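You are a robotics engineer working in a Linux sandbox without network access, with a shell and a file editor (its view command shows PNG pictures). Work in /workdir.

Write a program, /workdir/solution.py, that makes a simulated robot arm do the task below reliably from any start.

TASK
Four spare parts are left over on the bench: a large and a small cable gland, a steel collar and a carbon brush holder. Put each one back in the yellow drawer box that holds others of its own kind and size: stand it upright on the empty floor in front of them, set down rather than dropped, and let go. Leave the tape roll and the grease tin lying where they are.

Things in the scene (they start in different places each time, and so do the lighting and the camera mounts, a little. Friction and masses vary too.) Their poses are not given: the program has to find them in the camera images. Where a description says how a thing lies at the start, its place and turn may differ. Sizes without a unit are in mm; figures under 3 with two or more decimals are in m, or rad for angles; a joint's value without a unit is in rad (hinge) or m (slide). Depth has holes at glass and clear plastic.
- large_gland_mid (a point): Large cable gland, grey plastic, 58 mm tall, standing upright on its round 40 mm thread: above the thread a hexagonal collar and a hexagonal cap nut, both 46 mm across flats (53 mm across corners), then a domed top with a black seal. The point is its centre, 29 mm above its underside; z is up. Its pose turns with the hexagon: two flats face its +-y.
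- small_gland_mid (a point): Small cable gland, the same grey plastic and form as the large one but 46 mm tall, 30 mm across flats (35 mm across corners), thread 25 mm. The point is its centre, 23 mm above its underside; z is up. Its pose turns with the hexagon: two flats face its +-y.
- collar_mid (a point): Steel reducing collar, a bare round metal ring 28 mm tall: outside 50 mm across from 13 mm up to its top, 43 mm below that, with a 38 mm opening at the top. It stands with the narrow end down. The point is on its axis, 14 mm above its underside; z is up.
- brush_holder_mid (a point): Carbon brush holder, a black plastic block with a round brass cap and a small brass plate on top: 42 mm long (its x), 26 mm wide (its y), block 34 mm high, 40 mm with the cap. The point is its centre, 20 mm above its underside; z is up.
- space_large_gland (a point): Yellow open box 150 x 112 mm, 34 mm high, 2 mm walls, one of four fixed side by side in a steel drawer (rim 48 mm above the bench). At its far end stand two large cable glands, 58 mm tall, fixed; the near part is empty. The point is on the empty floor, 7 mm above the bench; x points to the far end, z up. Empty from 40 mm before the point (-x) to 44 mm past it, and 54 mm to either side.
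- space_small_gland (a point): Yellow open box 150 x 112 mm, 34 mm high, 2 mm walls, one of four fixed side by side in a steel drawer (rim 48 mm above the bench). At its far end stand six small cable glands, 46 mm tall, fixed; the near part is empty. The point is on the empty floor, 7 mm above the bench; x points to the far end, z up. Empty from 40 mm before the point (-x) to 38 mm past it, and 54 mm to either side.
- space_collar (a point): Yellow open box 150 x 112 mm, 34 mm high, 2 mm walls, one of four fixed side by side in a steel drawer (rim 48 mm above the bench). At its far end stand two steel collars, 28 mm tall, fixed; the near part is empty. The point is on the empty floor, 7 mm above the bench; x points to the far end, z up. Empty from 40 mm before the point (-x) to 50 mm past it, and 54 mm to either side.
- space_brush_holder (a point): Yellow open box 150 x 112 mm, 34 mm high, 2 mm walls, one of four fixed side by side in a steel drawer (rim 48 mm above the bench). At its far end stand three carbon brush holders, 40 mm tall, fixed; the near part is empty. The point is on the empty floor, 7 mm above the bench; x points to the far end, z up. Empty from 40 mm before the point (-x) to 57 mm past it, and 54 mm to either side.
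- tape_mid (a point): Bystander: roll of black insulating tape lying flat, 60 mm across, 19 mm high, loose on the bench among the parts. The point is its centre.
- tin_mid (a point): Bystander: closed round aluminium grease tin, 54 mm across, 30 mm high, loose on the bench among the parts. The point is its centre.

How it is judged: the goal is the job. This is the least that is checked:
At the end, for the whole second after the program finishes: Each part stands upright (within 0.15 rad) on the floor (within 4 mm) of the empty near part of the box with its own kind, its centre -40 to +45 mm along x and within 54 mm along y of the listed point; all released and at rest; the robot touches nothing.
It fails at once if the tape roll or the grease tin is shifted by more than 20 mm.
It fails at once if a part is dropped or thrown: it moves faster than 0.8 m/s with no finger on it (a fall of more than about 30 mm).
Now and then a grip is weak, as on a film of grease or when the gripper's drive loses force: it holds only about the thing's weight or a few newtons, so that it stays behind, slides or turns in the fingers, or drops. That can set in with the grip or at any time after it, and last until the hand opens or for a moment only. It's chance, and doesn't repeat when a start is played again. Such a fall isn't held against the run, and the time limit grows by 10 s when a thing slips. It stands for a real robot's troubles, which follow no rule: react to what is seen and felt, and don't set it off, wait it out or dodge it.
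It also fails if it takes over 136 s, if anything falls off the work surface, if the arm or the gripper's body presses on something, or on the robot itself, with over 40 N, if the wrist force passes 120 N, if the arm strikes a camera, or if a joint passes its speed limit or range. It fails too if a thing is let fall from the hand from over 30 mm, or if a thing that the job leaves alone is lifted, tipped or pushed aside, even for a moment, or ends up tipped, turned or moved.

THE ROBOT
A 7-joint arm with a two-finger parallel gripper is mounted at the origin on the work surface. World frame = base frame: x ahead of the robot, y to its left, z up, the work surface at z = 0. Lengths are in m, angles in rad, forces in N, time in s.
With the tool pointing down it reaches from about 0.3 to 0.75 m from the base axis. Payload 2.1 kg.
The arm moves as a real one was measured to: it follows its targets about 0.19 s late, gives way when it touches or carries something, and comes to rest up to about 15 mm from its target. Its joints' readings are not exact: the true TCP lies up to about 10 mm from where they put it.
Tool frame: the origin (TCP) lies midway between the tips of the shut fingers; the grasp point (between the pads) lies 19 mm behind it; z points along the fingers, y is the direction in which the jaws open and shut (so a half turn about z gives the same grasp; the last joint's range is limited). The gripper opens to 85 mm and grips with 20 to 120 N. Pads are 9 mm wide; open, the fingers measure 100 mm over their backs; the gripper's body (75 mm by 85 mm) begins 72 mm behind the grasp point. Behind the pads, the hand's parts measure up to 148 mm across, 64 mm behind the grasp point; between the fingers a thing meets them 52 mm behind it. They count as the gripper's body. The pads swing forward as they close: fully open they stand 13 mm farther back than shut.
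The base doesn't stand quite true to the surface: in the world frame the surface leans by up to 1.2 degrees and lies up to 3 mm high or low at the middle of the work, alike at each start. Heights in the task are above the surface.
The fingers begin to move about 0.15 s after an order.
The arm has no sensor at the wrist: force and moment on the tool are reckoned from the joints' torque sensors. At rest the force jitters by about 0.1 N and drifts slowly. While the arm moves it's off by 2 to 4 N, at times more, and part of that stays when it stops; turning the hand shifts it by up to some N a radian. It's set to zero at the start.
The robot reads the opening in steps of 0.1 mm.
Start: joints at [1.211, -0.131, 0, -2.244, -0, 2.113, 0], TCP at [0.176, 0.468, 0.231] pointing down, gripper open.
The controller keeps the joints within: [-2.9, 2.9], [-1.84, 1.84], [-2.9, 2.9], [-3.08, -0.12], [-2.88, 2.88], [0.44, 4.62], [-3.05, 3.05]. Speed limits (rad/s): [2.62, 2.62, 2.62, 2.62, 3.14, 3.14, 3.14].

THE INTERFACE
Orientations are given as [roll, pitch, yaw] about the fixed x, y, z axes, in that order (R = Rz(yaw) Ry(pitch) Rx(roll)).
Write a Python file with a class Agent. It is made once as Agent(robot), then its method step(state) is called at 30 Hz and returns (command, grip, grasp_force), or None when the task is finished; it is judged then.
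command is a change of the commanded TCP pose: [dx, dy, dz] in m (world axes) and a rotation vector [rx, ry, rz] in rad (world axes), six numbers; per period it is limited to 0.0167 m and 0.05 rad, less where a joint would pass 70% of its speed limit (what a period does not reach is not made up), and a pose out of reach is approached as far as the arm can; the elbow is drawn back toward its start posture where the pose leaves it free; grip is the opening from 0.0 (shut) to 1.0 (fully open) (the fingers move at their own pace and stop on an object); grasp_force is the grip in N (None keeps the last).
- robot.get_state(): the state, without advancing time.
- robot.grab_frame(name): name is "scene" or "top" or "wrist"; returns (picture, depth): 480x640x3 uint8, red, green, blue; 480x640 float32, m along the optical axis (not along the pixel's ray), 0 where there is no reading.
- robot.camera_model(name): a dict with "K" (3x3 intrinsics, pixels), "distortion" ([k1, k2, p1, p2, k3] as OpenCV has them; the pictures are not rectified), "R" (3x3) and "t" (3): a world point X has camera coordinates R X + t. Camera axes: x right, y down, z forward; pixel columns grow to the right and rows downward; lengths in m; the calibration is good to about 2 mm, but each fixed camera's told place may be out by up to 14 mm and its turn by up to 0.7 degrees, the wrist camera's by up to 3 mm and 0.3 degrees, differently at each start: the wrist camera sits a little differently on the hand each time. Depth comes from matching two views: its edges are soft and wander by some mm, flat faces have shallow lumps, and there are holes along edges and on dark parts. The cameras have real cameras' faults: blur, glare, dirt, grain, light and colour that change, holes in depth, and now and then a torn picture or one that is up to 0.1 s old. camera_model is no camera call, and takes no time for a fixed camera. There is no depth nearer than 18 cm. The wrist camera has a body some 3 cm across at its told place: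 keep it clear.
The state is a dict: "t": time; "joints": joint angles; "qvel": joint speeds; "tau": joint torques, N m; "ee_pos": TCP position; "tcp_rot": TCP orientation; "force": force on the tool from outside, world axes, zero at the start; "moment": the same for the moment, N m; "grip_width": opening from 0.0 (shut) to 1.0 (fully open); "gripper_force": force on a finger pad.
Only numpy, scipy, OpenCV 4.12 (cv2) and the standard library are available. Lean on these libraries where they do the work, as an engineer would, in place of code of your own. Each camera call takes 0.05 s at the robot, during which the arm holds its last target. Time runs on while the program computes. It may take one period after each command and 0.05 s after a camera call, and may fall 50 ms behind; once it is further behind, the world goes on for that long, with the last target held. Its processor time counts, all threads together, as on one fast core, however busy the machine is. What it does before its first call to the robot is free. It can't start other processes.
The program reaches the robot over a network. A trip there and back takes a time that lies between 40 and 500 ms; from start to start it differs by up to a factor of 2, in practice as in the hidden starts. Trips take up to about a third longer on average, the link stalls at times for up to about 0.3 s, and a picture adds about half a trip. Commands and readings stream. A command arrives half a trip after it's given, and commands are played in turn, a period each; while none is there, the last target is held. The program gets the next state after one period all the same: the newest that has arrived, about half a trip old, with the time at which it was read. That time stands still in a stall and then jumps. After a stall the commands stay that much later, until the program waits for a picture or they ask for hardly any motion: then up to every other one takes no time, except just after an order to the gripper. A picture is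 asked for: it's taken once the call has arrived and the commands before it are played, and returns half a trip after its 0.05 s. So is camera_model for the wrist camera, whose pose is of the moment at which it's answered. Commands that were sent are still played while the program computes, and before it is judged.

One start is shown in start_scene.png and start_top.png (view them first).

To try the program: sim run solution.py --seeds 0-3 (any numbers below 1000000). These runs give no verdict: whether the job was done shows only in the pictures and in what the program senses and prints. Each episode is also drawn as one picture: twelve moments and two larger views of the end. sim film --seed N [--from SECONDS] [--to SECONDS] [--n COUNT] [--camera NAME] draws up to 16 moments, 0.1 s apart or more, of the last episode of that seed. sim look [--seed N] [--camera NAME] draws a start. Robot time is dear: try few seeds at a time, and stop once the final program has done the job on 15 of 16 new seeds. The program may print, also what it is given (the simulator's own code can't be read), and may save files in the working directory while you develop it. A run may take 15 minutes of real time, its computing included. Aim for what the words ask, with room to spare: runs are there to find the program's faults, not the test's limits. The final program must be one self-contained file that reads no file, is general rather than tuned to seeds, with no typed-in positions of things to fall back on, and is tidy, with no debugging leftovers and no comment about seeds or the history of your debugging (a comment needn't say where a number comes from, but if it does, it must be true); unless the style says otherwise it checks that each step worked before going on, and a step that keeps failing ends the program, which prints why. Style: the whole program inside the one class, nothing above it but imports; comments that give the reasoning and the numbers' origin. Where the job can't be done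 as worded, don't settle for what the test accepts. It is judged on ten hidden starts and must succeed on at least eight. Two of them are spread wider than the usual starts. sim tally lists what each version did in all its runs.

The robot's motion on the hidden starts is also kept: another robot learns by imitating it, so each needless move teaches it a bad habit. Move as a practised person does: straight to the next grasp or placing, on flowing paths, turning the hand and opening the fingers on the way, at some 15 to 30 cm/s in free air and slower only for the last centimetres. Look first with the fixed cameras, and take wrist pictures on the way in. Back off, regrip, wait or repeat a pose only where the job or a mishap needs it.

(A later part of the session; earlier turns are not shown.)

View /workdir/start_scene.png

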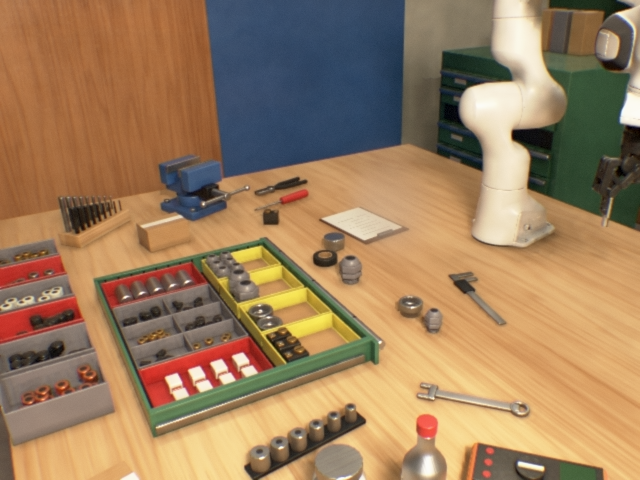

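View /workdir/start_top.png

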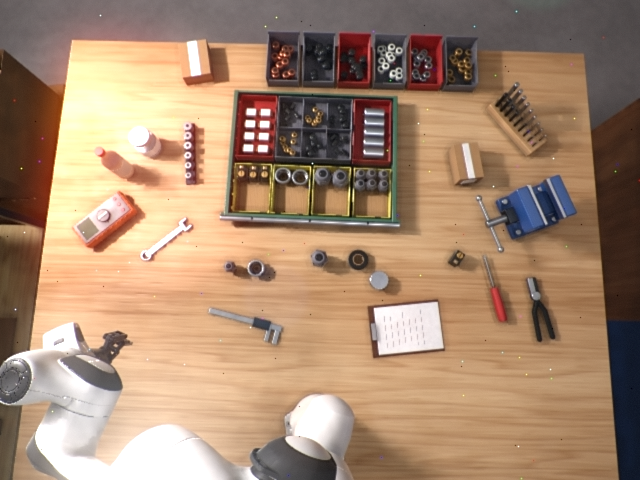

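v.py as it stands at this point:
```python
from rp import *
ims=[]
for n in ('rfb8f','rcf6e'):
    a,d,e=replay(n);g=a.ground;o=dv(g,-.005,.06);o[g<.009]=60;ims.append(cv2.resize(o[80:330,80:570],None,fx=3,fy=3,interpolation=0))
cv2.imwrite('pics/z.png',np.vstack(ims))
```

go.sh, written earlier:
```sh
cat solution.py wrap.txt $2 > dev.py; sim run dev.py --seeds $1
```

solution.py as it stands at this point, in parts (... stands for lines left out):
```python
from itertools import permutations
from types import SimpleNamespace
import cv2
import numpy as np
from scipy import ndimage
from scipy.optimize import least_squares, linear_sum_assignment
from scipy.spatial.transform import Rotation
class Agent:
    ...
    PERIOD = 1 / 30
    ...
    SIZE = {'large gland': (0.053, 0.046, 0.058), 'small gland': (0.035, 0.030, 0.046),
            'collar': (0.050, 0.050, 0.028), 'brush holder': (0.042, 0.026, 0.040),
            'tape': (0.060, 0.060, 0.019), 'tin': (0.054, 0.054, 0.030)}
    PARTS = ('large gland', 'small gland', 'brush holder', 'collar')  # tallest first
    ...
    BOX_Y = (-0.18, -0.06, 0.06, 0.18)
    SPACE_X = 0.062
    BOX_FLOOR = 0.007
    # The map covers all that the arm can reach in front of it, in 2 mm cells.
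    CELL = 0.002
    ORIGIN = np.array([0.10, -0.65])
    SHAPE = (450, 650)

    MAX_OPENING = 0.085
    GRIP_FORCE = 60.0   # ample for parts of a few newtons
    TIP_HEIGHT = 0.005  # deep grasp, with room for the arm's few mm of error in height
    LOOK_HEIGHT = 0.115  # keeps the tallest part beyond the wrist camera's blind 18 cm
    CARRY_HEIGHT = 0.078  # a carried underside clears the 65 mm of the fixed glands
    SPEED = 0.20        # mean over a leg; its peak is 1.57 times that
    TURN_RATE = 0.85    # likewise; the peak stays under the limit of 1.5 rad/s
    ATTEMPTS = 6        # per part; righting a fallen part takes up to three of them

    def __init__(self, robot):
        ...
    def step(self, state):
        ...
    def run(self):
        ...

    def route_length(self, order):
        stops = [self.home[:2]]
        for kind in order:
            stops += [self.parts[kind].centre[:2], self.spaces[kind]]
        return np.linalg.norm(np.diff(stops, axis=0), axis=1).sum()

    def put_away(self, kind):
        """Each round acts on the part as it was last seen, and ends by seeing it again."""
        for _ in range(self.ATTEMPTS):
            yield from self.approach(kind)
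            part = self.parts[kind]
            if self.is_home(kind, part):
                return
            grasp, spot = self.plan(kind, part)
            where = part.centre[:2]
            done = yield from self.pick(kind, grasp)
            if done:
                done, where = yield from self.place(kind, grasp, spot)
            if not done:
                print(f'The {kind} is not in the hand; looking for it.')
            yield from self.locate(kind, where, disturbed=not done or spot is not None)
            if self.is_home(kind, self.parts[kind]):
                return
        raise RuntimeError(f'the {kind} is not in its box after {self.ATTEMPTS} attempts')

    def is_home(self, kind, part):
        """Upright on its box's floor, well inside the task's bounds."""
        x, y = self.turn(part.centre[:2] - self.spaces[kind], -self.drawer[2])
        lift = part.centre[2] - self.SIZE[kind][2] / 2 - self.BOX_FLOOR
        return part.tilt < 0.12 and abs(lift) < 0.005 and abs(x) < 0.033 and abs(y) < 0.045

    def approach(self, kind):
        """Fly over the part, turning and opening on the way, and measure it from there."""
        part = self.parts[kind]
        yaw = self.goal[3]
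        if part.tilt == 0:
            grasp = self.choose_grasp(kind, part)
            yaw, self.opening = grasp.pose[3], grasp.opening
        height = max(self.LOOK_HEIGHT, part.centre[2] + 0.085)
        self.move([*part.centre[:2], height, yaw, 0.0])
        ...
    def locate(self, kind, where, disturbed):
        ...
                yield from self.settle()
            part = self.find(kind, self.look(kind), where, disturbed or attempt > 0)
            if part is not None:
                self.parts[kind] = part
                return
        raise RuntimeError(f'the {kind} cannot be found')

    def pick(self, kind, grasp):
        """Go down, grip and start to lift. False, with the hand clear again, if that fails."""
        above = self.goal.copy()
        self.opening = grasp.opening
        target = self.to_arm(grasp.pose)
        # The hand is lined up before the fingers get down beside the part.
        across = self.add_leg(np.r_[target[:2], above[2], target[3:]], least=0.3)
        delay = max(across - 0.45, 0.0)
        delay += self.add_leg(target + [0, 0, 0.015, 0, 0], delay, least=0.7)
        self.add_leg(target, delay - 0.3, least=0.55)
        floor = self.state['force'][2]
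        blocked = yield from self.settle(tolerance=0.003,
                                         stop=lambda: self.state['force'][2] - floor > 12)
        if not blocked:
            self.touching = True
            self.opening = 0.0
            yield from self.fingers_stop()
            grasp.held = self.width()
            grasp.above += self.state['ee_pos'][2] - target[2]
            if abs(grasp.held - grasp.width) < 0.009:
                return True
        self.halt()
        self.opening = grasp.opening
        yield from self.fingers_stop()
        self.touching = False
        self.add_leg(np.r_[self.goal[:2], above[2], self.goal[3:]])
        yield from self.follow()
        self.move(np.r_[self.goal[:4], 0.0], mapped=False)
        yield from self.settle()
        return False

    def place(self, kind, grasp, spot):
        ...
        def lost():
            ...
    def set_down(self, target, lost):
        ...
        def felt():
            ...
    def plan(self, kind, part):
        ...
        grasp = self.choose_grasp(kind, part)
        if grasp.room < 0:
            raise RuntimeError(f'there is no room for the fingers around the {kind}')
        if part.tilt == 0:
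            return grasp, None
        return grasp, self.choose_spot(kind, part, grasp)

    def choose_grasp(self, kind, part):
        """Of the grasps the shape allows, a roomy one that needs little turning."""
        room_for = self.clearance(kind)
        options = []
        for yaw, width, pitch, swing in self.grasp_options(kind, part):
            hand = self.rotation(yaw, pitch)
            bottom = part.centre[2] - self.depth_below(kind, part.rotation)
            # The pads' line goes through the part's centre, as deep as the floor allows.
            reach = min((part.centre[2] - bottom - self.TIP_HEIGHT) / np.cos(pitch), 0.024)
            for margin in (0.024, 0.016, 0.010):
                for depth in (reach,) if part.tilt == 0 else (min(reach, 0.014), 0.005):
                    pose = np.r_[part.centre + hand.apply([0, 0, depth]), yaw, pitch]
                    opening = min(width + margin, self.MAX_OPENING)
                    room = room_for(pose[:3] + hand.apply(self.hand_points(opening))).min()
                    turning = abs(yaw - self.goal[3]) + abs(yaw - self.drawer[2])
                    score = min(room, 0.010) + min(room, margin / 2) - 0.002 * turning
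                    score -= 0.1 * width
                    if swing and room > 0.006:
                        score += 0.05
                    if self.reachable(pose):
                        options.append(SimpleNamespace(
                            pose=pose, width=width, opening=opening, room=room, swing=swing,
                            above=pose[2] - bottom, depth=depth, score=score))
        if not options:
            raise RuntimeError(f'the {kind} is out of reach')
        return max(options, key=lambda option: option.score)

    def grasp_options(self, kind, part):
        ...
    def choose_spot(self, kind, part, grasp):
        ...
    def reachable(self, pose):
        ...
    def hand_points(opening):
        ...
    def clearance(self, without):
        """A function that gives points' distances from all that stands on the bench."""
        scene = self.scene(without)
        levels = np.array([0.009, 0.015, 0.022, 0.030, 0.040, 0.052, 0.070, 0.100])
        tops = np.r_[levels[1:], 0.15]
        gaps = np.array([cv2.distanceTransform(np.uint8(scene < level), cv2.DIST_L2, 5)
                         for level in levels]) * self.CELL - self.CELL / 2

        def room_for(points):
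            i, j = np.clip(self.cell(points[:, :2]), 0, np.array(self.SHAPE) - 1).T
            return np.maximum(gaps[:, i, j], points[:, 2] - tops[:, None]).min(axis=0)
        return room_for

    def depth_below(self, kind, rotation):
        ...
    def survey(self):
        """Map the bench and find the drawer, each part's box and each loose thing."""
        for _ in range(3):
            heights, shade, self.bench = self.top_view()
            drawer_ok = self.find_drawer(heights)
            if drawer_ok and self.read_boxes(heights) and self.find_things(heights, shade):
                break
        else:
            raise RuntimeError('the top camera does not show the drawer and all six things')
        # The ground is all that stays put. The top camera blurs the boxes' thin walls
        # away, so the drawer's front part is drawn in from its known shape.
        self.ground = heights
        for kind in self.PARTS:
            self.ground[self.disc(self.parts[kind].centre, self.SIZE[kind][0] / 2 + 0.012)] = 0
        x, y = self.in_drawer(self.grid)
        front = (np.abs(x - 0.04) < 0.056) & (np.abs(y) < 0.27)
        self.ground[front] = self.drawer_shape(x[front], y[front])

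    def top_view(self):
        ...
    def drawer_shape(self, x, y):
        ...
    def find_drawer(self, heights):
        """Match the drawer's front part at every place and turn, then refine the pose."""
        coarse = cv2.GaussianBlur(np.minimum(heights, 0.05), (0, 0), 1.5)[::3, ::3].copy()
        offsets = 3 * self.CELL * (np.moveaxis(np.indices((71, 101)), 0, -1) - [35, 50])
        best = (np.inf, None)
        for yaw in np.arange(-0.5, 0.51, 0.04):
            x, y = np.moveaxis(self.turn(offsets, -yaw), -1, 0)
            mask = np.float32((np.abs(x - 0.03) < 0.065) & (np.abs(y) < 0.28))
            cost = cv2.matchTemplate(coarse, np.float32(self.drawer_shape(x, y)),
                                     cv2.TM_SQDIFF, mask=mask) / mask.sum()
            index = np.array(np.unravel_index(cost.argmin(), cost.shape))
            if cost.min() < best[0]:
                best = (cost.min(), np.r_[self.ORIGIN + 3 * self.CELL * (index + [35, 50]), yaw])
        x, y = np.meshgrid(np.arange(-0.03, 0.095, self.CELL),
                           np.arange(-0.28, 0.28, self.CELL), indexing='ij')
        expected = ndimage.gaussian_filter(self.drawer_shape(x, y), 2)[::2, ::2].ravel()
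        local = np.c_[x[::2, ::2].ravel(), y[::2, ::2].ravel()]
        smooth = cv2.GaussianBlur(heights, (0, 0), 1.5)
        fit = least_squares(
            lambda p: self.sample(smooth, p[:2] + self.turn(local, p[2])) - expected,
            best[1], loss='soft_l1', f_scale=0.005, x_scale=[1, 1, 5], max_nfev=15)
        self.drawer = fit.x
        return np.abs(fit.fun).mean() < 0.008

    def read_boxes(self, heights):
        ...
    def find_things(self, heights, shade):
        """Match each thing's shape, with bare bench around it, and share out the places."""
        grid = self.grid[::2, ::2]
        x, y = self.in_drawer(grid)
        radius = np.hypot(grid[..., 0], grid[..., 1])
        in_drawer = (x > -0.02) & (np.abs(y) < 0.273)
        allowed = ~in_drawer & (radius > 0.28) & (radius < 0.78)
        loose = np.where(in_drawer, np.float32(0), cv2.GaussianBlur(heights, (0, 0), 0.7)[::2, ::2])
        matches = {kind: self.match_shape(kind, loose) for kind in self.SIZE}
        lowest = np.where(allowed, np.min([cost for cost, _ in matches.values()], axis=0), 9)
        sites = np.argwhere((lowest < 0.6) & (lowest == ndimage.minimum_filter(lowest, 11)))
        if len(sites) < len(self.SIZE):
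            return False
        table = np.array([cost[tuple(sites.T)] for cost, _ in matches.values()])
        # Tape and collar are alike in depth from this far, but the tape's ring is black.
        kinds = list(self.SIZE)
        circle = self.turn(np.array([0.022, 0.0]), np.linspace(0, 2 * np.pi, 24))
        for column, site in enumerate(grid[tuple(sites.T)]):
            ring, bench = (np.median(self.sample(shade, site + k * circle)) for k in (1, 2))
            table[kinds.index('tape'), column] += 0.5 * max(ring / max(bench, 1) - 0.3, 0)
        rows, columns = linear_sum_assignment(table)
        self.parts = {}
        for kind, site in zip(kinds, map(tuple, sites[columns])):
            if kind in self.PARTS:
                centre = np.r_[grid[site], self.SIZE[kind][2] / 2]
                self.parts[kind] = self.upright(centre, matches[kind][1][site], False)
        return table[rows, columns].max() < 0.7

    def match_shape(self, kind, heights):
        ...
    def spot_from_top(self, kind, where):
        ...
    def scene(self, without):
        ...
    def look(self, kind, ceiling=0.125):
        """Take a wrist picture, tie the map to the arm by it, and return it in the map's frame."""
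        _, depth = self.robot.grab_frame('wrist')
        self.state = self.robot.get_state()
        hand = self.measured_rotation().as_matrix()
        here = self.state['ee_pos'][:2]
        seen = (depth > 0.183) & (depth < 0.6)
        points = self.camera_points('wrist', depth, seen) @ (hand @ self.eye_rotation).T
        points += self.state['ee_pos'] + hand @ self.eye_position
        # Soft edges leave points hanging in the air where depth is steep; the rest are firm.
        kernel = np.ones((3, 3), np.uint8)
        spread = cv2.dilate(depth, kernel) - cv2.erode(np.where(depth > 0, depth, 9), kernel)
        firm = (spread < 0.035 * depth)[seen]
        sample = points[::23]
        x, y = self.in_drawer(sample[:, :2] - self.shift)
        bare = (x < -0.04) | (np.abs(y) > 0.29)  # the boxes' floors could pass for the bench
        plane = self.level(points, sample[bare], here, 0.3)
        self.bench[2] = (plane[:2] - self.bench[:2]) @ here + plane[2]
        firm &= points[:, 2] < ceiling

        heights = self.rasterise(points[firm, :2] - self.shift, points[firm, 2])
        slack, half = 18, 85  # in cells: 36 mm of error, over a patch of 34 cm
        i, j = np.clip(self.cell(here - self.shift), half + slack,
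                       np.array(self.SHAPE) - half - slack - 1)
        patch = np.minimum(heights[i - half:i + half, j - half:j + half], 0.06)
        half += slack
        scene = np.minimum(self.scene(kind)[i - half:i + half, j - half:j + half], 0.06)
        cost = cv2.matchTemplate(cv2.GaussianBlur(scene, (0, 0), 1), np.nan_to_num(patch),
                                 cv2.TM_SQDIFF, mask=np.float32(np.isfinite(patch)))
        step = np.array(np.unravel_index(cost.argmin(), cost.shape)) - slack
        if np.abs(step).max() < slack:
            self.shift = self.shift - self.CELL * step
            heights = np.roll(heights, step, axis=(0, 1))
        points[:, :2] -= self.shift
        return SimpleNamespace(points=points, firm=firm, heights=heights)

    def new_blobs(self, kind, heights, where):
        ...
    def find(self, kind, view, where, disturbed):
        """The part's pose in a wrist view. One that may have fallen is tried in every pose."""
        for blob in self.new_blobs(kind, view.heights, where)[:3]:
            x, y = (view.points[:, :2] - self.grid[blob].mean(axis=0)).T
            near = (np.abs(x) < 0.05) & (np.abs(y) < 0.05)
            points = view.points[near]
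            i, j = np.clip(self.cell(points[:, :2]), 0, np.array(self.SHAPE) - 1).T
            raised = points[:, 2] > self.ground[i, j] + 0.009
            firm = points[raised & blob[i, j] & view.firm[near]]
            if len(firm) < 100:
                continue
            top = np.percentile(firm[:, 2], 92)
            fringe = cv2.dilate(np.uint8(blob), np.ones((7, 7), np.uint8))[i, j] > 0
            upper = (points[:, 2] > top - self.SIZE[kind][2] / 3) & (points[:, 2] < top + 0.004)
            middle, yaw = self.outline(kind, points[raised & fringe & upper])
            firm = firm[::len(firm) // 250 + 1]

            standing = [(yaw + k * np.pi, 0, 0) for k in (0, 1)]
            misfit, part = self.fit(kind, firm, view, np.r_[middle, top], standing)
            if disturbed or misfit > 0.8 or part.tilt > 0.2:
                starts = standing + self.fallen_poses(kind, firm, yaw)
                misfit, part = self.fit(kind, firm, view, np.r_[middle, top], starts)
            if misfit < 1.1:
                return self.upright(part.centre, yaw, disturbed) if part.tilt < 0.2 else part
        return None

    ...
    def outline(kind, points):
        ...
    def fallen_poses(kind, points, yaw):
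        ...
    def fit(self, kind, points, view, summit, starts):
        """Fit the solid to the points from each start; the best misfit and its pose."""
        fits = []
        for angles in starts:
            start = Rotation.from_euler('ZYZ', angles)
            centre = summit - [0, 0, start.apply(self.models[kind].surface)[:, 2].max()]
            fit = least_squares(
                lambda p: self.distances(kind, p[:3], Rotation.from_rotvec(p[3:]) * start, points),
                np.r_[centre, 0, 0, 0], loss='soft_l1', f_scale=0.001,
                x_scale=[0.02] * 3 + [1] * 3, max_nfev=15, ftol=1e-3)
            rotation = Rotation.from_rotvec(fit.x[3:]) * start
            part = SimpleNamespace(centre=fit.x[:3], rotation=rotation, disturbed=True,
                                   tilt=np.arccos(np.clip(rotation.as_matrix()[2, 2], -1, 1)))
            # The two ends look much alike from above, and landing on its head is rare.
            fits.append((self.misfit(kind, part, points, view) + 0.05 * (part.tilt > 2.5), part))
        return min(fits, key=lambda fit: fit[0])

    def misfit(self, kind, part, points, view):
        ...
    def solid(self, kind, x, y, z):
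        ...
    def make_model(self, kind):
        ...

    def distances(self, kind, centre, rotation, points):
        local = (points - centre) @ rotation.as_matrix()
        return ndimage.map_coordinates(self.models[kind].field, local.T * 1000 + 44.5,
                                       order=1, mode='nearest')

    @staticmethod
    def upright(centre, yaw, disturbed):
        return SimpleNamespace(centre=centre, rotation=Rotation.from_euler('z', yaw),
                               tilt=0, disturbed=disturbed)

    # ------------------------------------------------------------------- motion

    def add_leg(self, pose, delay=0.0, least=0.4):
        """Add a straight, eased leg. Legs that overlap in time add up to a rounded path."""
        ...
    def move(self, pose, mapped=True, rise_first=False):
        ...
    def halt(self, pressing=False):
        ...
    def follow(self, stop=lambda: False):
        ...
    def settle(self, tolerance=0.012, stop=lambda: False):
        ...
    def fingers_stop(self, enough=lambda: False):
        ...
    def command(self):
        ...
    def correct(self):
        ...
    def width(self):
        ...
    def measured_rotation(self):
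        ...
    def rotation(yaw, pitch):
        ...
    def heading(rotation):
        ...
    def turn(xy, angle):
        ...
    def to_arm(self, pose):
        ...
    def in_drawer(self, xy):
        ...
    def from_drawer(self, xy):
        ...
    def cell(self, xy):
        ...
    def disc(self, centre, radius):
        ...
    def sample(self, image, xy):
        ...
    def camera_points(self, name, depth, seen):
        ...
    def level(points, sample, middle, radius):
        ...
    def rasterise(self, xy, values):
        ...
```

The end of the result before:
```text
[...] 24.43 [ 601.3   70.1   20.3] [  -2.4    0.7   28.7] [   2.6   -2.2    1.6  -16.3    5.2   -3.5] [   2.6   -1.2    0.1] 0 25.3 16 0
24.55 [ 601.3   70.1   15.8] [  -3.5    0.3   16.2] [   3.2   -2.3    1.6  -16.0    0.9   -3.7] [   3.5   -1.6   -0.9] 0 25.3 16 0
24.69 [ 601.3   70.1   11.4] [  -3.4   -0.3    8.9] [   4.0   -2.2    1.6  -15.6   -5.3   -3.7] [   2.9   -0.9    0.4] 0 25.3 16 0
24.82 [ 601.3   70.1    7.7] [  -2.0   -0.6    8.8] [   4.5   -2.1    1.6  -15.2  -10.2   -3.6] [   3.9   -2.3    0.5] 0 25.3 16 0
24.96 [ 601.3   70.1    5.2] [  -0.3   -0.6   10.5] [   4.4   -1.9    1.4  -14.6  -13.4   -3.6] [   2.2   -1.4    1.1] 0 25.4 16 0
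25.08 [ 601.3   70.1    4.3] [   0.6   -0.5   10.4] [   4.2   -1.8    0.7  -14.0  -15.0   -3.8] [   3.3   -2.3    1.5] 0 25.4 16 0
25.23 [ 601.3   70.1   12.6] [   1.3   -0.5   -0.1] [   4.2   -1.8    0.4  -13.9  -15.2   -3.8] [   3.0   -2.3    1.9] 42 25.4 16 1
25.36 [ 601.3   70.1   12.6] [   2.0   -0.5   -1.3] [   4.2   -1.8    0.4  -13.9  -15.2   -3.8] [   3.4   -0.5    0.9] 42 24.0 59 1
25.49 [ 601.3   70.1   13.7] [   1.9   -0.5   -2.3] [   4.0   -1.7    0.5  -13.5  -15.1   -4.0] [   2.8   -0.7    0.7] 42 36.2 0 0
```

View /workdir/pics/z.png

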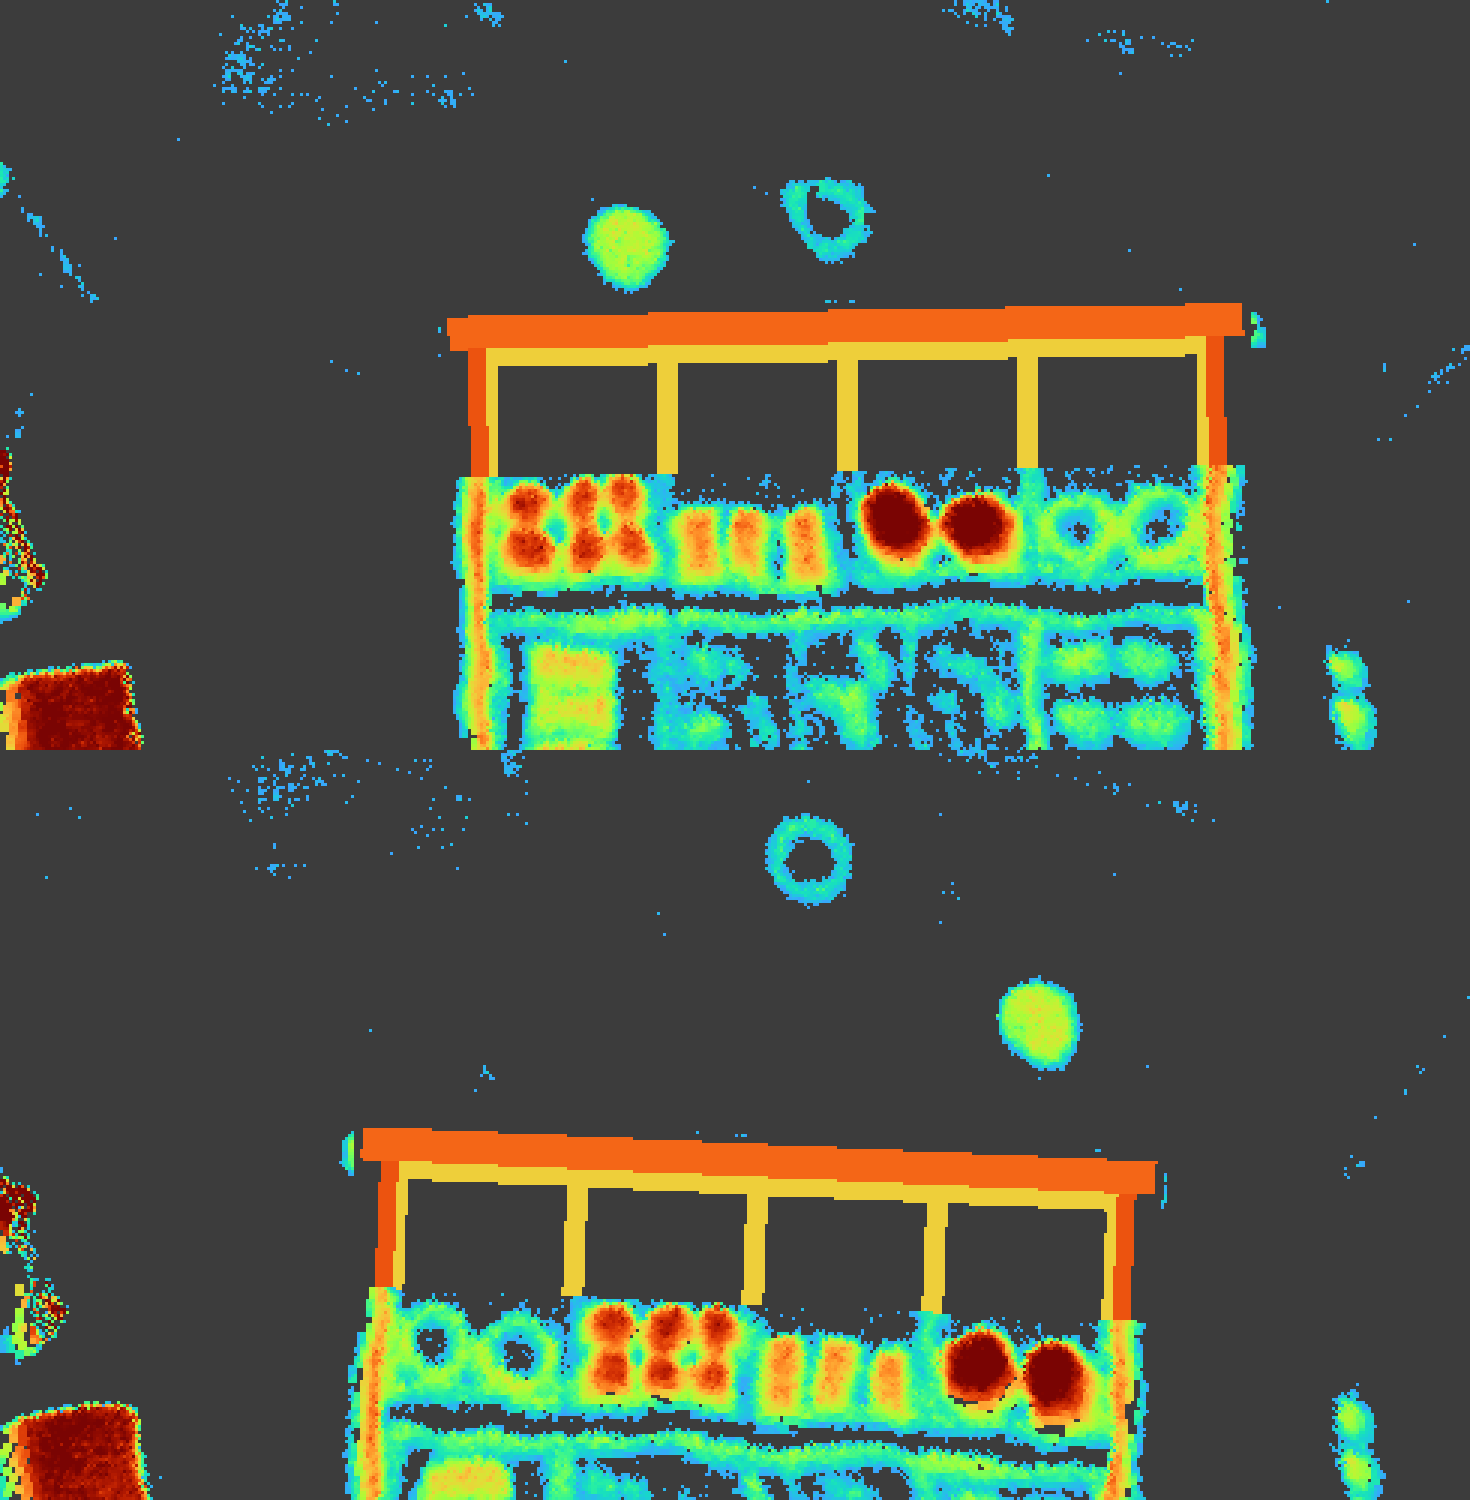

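```bash
cd /workdir; cat > v.py <<'E'
import pickle,glob,numpy as np
for f in glob.glob('data/r*.pkl'):
    L=pickle.load(open(f,'rb'))['log'];z=np.array([l[0]['ee_pos'][2] for l in L]);F=np.array([l[0]['force'][2] for l in L]);k=z>.04
    t=np.array([l[0]['t'] for l in L]);print(f,F[k].min().round(1),F[k].max().round(1),np.diff(t).max().round(2),(np.diff(t)==0).sum())
E
python3 v.py; cat > p1.py <<'E'
exec(open('p.py').read())
between("    def put_away","    def is_home",'''    def put_away(self, kind):
        """Each round acts on the part as it was last seen, and ends by seeing it again."""
        for _ in range(self.ATTEMPTS):
            if not self.parts[kind].exact:
                yield from self.approach(kind)
                if self.is_home(kind):
                    return
            part = self.parts[kind]
            grasp = self.choose_grasp(kind, part)
            if grasp.room < 0:
                raise RuntimeError(f'there is no room for the fingers around the {kind}')
            spot = self.choose_spot(kind, part, grasp) if part.tilt else None
            done = yield from self.pick(grasp)
            if done:
                done = yield from self.carry(kind, grasp, spot)
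            where = self.state['ee_pos'][:2] - self.shift
            yield from self.withdraw()
            disturbed = not done or spot is not None
            if disturbed:
                print(f'Looking again at the {kind}, which', 'had fallen.' if done else 'slipped.')
                self.opening = self.MAX_OPENING
                self.move([*where, self.LOOK_HEIGHT, self.goal[3], 0.0])
                yield from self.settle()
            yield from self.locate(kind, where, disturbed)
            if self.is_home(kind):
                return
        raise RuntimeError(f'the {kind} is not in its box after {self.ATTEMPTS} attempts')

''')
rep('''    def is_home(self, kind, part):
        """Upright on its box's floor, well inside the task's bounds."""
''','''    def is_home(self, kind):
        """Upright on its box's floor, well inside the task's bounds."""
        part = self.parts[kind]
''')
rep("return part.tilt < 0.12 and abs(lift) < 0.005","return part.tilt == 0 and abs(lift) < 0.004")
between("    def pick(self","    def choose_grasp",'''    def pick(self, grasp):
        """Go down and grip. False, with the fingers open again, if that fails."""
        self.opening = grasp.opening
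        target = self.to_arm(grasp.pose)
        # The hand is lined up by the time the fingers get down beside the part.
        across = self.add_leg(np.r_[target[:2], self.goal[2], target[3:]], least=0.3)
        delay = max(across - (0.1 if target[4] else 0.45), 0.0)
        delay += self.add_leg(target + [0, 0, 0.015, 0, 0], delay, least=0.7)
        self.add_leg(target, delay - 0.3, least=0.55)
        unloaded = self.state['force'][2]
        blocked = yield from self.settle(
            tolerance=0.003, stop=lambda: self.state['force'][2] - unloaded > self.SURE_TOUCH)
        if blocked:
            self.halt(pressing=True)
            return False
        self.touching = True
        self.opening = 0.0
        yield from self.fingers_stop()
        grasp.held = self.width()
        grasp.above += self.state['ee_pos'][2] - target[2]
        # The fingers flex, so the reading is up to 6 mm off the true width.
        if abs(grasp.held - grasp.width) < 0.010 and not self.weak():
            return True
        yield from self.release(grasp)
        return False

    def carry(self, kind, grasp, spot):
        """Take the part to its box, or to a spot on the bench, and set it down.

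        False if it did not get there.
        """
        def lost():
            # The jaws close on nothing; a hexagon that turns onto its flats gives only 7 mm.
            return self.width() < grasp.held - 0.012

        def failing_at_lift_off():
            return self.weak() and np.hypot(*(self.reference - start)[:2]) < 0.008

        pose, floor = spot, 0.0
        if spot is None:
            floor = self.BOX_FLOOR
            pose = np.r_[self.spaces[kind], floor + grasp.above, self.drawer[2], 0.0]
        start = np.r_[self.goal[:2], self.state['ee_pos'][2], self.goal[3:]]
        height = max(max(pose[2] - floor, grasp.above) + self.CARRY_HEIGHT, grasp.pose[2] + 0.05)
        self.touching = False
        self.move(np.r_[pose[:2], height, pose[3:]], rise_first=True)
        troubled = yield from self.settle(stop=lambda: lost() or failing_at_lift_off())
        if troubled:
            # A grip that gives way so early would drop the part, so it goes back down.
            self.halt()
            target = start
        else:
            if spot is None:
                self.look(kind, ceiling=height - grasp.above - 0.015)
            target = self.to_arm(pose)
        if not lost():
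            yield from self.set_down(target, lost)
        if lost():
            self.halt()
            return False
        yield from self.release(grasp)
        return not troubled

    def set_down(self, target, lost):
        """Lower until the floor is felt, or the part is lost."""
        def felt():
            # Motion alone reads as 2 to 4 N, so a light touch counts only near the floor.
            near = self.state['ee_pos'][2] < target[2] + 0.005
            return self.state['force'][2] - unloaded > (4.5 if near else self.SURE_TOUCH)

        unloaded = self.state['force'][2]
        self.add_leg(np.r_[target[:2], self.goal[2], target[3:]], least=0.3)
        quick = self.add_leg(target + [0, 0, 0.010, 0, 0], least=0.65)
        # The last stretch is slow and aims under the floor, which is known to a few mm.
        self.add_leg(target - [0, 0, 0.020, 0, 0], delay=quick - 0.4, least=1.25)
        stopped = yield from self.settle(tolerance=0.03, stop=lambda: lost() or felt())
        if not stopped and self.state['ee_pos'][2] < target[2] - 0.015:
            raise RuntimeError('no floor was felt where the part should stand')
        self.halt(pressing=True)

    def release(self, grasp):
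        """Open just enough to clear the part, since the box's walls are close."""
        self.touching = True
        self.opening = min(max(self.width() + 0.012, grasp.width + 0.016), self.MAX_OPENING)
        yield from self.fingers_stop(enough=lambda: self.width() > self.opening - 0.006)

    def withdraw(self):
        """Straight up, to where the wrist camera has depth."""
        self.touching = False
        height = self.to_arm([*(self.goal[:2] - self.shift), self.LOOK_HEIGHT, 0, 0])[2]
        self.add_leg(np.r_[self.goal[:2], height, self.goal[3:]], least=0.1)
        yield from self.follow()

    def weak(self):
        return self.state['gripper_force'] < self.GRIP_FORCE / 3

    # ----------------------------------------------------------------- planning

''')
rep('''        """Of the grasps the shape allows, a roomy one that needs little turning."""
        room_for = self.clearance(kind)
''','''        """Of the grasps the shape allows, a roomy one that needs little turning.

        The hand cannot lie flat on the bench, so a fallen part is taken with the hand
        leaning 45 degrees one way and stood up with it leaning the other way. Where
        there is no room to lean, the part is first moved into the open as it lies.
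        """
        room_for = self.clearance(kind)
''')
rep('''                    score = min(room, 0.010) + min(room, margin / 2) - 0.002 * turning
                    score -= 0.1 * width
''','''                    # 8 mm of room is twice the usual error; beyond that, other things count.
                    score = 3 * min(room, 0.008) + min(room, margin / 2) / 2
                    score -= 0.003 * turning + 0.1 * width
''')
rep("        scene = self.scene(without)\n",'''        scene, closer = self.scene(without), self.parts[without].surroundings
        if closer is not None:
            scene = cv2.medianBlur(np.where(np.isfinite(closer), closer, scene), 3)
''')
rep("self.ground = heights\n","self.ground = cv2.medianBlur(heights, 5)\n")
rep("(np.abs(y) < 0.27)\n","(np.abs(y) < 0.28)\n")
rep("return SimpleNamespace(points=points, firm=firm, heights=heights)","""still = np.abs(self.state['qvel']).max() < 0.1
        return SimpleNamespace(points=points, firm=firm, heights=heights, still=still)""")
rep("            fringe = cv2.dilate(np.uint8(blob), np.ones((7, 7), np.uint8))[i, j] > 0\n","            fringe = cv2.dilate(np.uint8(blob), np.ones((7, 7), np.uint8)) > 0\n")
rep("raised & fringe & upper","raised & fringe[i, j] & upper")
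rep('''                return self.upright(part.centre, yaw, disturbed) if part.tilt < 0.2 else part
''','''                if part.tilt < 0.2:
                    part = self.upright(part.centre, yaw)
                part.disturbed = disturbed
                part.surroundings = np.where(fringe, np.float32(np.nan), view.heights)
                # Good enough to grasp by: seen from above, with the arm at rest.
                offset = part.centre[:2] + self.shift - self.state['ee_pos'][:2]
                part.exact = view.still and np.hypot(*offset) < 0.04
                return part
''')
rep("rotation=rotation, disturbed=True,","rotation=rotation,")
rep("matches[kind][1][site], False)","matches[kind][1][site])")
rep('''    def upright(centre, yaw, disturbed):
        return SimpleNamespace(centre=centre, rotation=Rotation.from_euler('z', yaw),
                               tilt=0, disturbed=disturbed)''','''    def upright(centre, yaw):
        return SimpleNamespace(centre=centre, rotation=Rotation.from_euler('z', yaw), tilt=0,
                               disturbed=False, exact=False, surroundings=None)''')
rep("    TIP_HEIGHT =","    SURE_TOUCH = 13.0   # more force than the arm's own motion shows\n    TIP_HEIGHT =")
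open('solution.py','w').write(s)
s=open('wrap.txt').read()
rep("def pick(s,k,g)","def pick(s,g)");rep("super().pick(k,g)","super().pick(g)")
rep("s.say(' down lost',r,","s.say(' down',")
rep("'tilt %.2f mf %.2f'%(p.tilt,s.mf)","'tilt %.2f mf %.2f'%(p.tilt,s.mf),p.exact,'up',p.rotation.apply([0,0,1])")
open('wrap.txt','w').write(s)
E
python3 p1.py
cat > drop.txt <<'E'
Logged=Agent
class Agent(Logged):
    # test rig: lets go of each part once during its first carry
    def __init__(s,r):
        super().__init__(r);s.did=set();s.when=None;s.rng=np.random.default_rng(int(abs(s.cameras['top']['t'][0])*1e7))
    def carry(s,k,g,spot):
        if k not in s.did and len(s.did)<3:
            s.did.add(k);s.when=s.state['t']+s.rng.uniform(.5,1.6);s.say(' RIG drop at %.1f'%s.when)
        return (yield from super().carry(k,g,spot))
    def weak(s): return super().weak() and not (s.when and s.state['t']>s.when)
    def step(s,st):
        c=super().step(st)
        if c and s.when and st['t']>s.when:
            if st['t']<s.when+.25: return c[0],(s.cur.held+.008)/.085,c[2]
            if st['t']>s.when+1.5: s.when=None
        return c
E
sh go.sh 6-7 drop.txt
```

```text
data/r3a07.pkl -3.6 3.2 0.48 0
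data/r4b76.pkl -4.8 2.9 0.62 24
data/rd003.pkl -3.7 3.1 0.46 9
data/rcf6e.pkl -3.4 3.8 0.49 5
data/r3ea5.pkl -2.9 3.0 0.42 6
data/rfb8f.pkl -4.9 1.5 0.42 4
seed 6: ran (23.66 s, 0.86 s of it while the program computed)
  peaks (forces smoothed over 0.04 s; joint_speed as a share of its limit): {'wrist_N': 9.96, 'joint_speed': 0.28}
  printed:
    2.3  see collar [354.6 408.6  13.8] tilt 0.00 mf 0.55 True up [0. 0. 1.] shift [14.  4.] inbox [-210.6  373.9]
    4.1  pick True yaw 0.11 pitch 0.00 open 74 room 110 w 45.2 F 61 err [2.1 3.  2.2] [ 0.6 -2.9 -0.4]
    4.1  RIG drop at 5.2
    Looking again at the collar, which slipped.
    7.1  see collar [464.7 277.   13.7] tilt 0.00 mf 0.56 False up [0. 0. 1.] shift [14.  2.] inbox [-98.6 244. ]
    8.2  see collar [465.4 278.   13.7] tilt 0.00 mf 0.38 True up [0. 0. 1.] shift [14.  4.] inbox [-97.9 245.1]
    10.0  pick True yaw -0.20 pitch 0.00 open 74 room 13 w 44.6 F 61 err [ 3.4 -1.   3. ] [ 0.6 -2.2 -1.8]
    13.1  down w 44.6 F 63 err [-3.3 -0.1 -1.1] [-5.8 -4.  20.6]
    14.2  see collar [556.   32.9  20.8] tilt 0.00 mf 0.45 False up [0. 0. 1.] shift [10.  2.] inbox [-3.5  1.3]
    17.0  see brush holder [ 416.2 -399.2   20. ] tilt 0.00 mf 0.40 False up [0. 0. 1.] shift [ 8. -6.] inbox [-136.6 -192.9]
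    19.0  pick True yaw -0.24 pitch 0.00 open 66 room 41 w 39.5 F 62 err [ 4.1 -1.5  1.2] [ 0.  -3.9 -0.4]
    19.0  RIG drop at 20.4
    Looking again at the brush holder, which slipped.
    22.2  see brush holder [ 586.9 -224.6   20.1] tilt 1.57 mf 0.38 True up [0.5 0.9 0. ] shift [ 6. -4.] inbox [ 31.4 -15.7]
    Stopped: there is no room for the fingers around the brush holder
    /workdir/data/rf279.pkl
seed 7: ran (13.04 s, 0.45 s of it while the program computed)
  peaks (forces smoothed over 0.04 s; joint_speed as a share of its limit): {'wrist_N': 6.4, 'joint_speed': 0.7}
  printed:
    3.1  see small gland [409.5 123.2  23.5] tilt 0.00 mf 0.73 True up [0. 0. 1.] shift [10. -4.] inbox [-231.4  -50.2]
    4.8  pick True yaw 0.36 pitch 0.00 open 54 room 21 w 30.8 F 60 err [3.3 0.  1.2] [-1.4 -2.3  1.1]
    4.8  RIG drop at 5.4
    Looking again at the small gland, which slipped.
    7.2  see small gland [516.1 166.2  16.4] tilt 1.60 mf 0.54 True up [-0.8 -0.6 -0. ] shift [10. -2.] inbox [-126.3   -3.5]
    Stopped: the arm does not get to its target
    /workdir/data/rd5c4.pkl
seed 6 drawn, picture: /workdir/pics/film_26_6.png
seed 7 drawn, picture: /workdir/pics/film_26_7.png
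2 run
```

View /workdir/pics/film_26_6.png

View /workdir/pics/film_26_7.png

```bash
cd /workdir; python3 - <<'E'
import pickle,numpy as np
np.set_printoptions(precision=2,suppress=True,linewidth=200)
e=pickle.load(open('data/rd5c4.pkl','rb'))
for st,p,b,o,t in e['log'][::8]:
    if st['t']>7: print('%.1f'%st['t'],p,(st['ee_pos']-p[:3])*1e3,st['tcp_rot'],st['joints'],abs(st['qvel']).max().round(2),st['force'])
E
```

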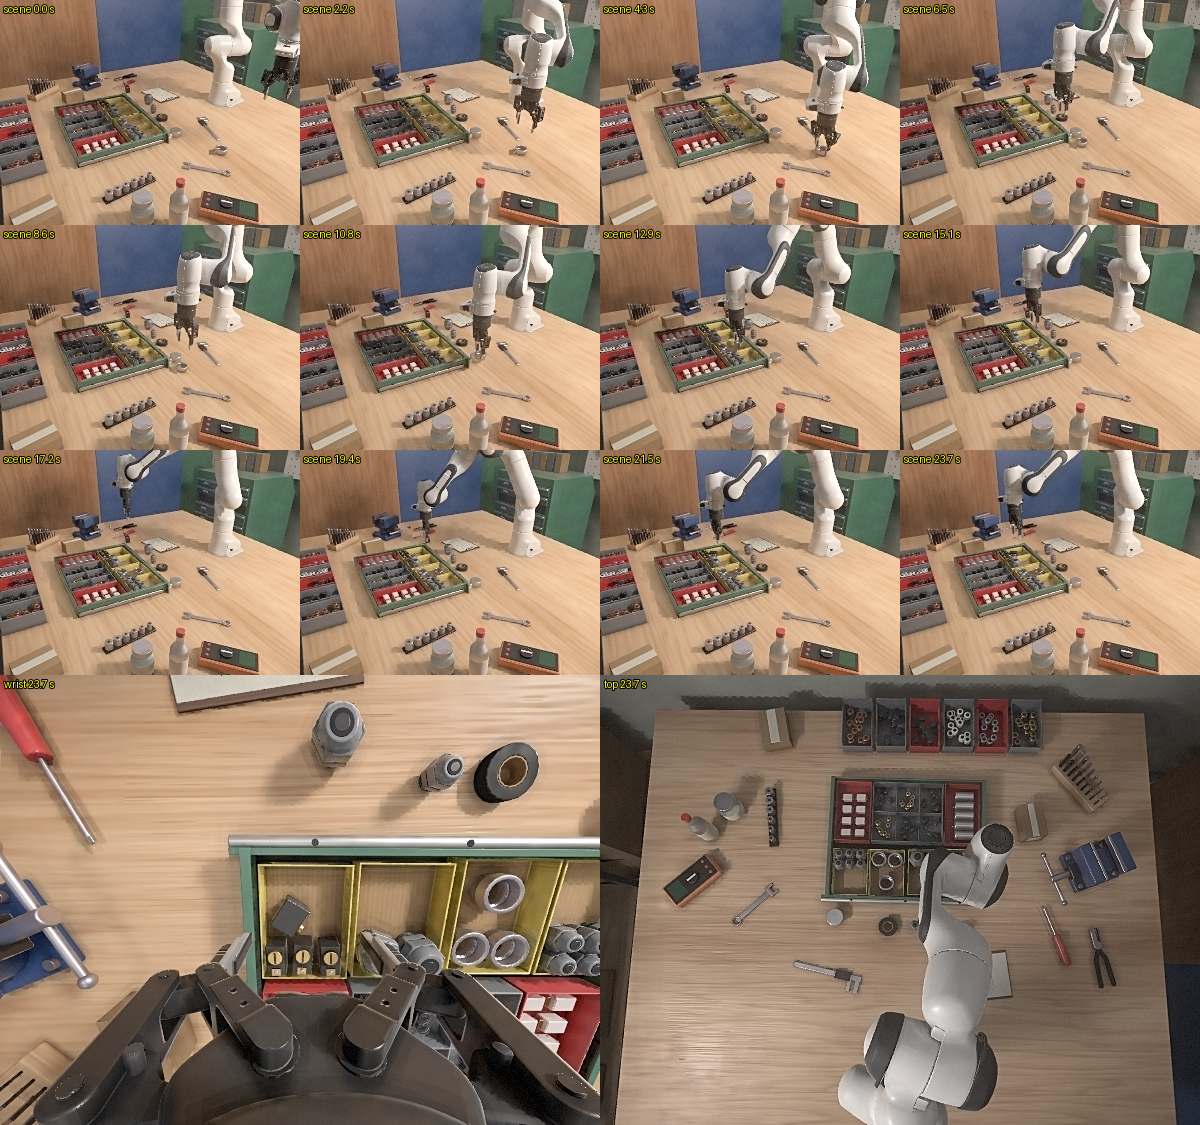

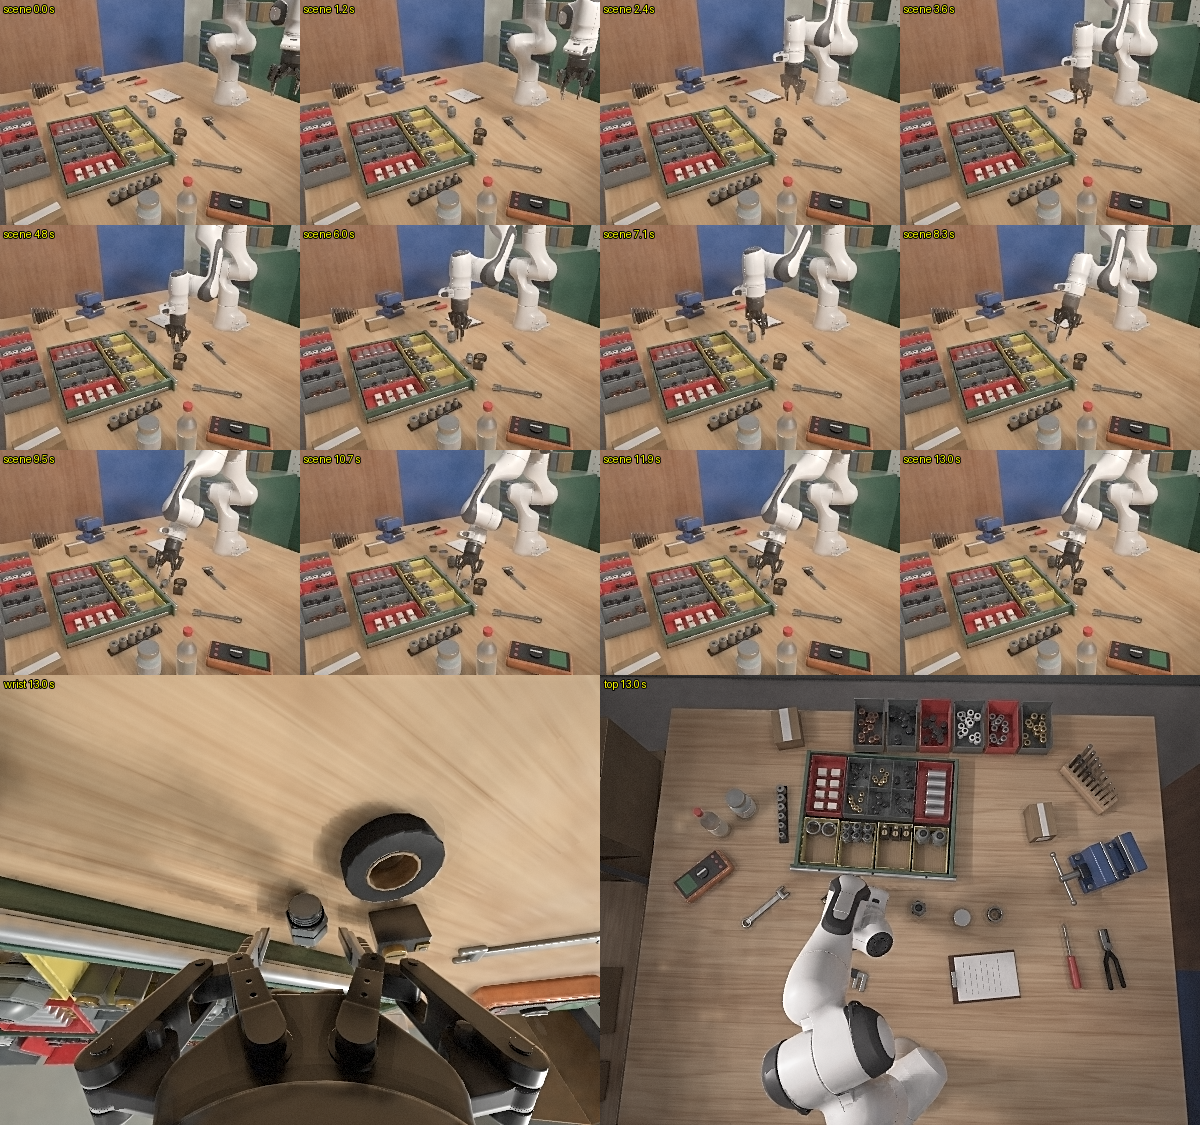

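```text
7.4 [ 0.54  0.14  0.12  0.03 -0.01] [ 5.36  1.56 -3.45] [-3.13  0.02  0.02] [ 0.35  0.21 -0.11 -2.13  0.05  2.32  0.2 ] 0.03 [ 0.86 -0.78  1.37]
7.7 [ 0.54  0.14  0.12  0.15 -0.18] [ 9.39 -4.78 -3.32] [-3.14 -0.01  0.03] [ 0.35  0.2  -0.11 -2.15  0.03  2.35  0.2 ] 0.4 [-0.63 -1.07  1.29]
8.0 [ 0.53  0.15  0.12  0.34 -0.46] [17.86 -8.65 -3.13] [-3.14 -0.16  0.11] [ 0.35  0.13 -0.09 -2.29 -0.02  2.58  0.18] 1.27 [-0.33 -2.02  1.06]
8.2 [ 0.53  0.16  0.12  0.52 -0.71] [10.74 -5.8  -2.86] [-3.13 -0.39  0.27] [ 0.36  0.04 -0.07 -2.55  0.08  2.98 -0.07] 1.77 [-0.52 -2.34 -0.49]
8.5 [ 0.53  0.17  0.12  0.58 -0.8 ] [  1.81 -11.06   5.66] [-3.12 -0.49  0.34] [ 0.42  0.02 -0.05 -2.61  0.62  3.12 -0.6 ] 2.18 [-0.87 -2.42  0.44]
8.8 [ 0.53  0.17  0.07  0.58 -0.8 ] [ -2.52 -11.85  52.82] [-3.1  -0.54  0.37] [ 0.44  0.02 -0.01 -2.57  1.18  3.13 -1.13] 1.88 [ 0.12 -3.8   1.11]
9.0 [ 0.53  0.17  0.03  0.58 -0.8 ] [-8.34 -7.13 72.19] [-3.09 -0.57  0.38] [ 0.44  0.09  0.01 -2.48  1.73  3.13 -1.67] 2.12 [-0.6  -1.22  2.41]
9.3 [ 0.53  0.17  0.02  0.58 -0.8 ] [-7.43 -7.27 33.73] [-3.09 -0.56  0.38] [ 0.53  0.24 -0.12 -2.38  2.13  3.08 -2.09] 0.74 [-1.59 -1.77  0.84]
9.6 [ 0.53  0.17  0.02  0.58 -0.8 ] [-1.04 -5.53 12.64] [-3.1  -0.57  0.4 ] [ 0.63  0.31 -0.23 -2.34  2.21  3.03 -2.16] 0.31 [-1.45 -0.97  0.61]
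9.8 [ 0.53  0.17  0.02  0.58 -0.8 ] [ 5.26  0.98 14.93] [-3.1  -0.6   0.41] [ 0.7   0.32 -0.31 -2.34  2.24  2.98 -2.2 ] 0.28 [-1.42 -2.77  0.37]
10.1 [ 0.53  0.17  0.02  0.58 -0.8 ] [6.73 0.37 9.77] [-3.08 -0.62  0.43] [ 0.73  0.33 -0.36 -2.35  2.25  2.91 -2.23] 0.16 [-2.31 -1.04  0.81]
10.4 [ 0.53  0.17  0.02  0.58 -0.8 ] [ 2.87 -1.33  2.76] [-3.08 -0.62  0.43] [ 0.75  0.34 -0.38 -2.36  2.27  2.89 -2.24] 0.11 [-0.36 -2.32  1.05]
10.6 [ 0.53  0.17  0.02  0.58 -0.8 ] [0.65 0.69 0.72] [-3.08 -0.62  0.43] [ 0.78  0.35 -0.41 -2.36  2.28  2.88 -2.25] 0.09 [ 0.05 -2.18  1.04]
10.9 [ 0.53  0.17  0.02  0.58 -0.8 ] [0.47 0.53 0.73] [-3.08 -0.62  0.44] [ 0.8   0.35 -0.42 -2.37  2.28  2.88 -2.25] 0.07 [ 0.32 -1.66  1.76]
11.2 [ 0.53  0.17  0.02  0.58 -0.8 ] [ 0.48 -0.3   0.65] [-3.08 -0.62  0.44] [ 0.81  0.35 -0.44 -2.37  2.28  2.87 -2.25] 0.05 [ 0.26 -1.49  1.13]
```

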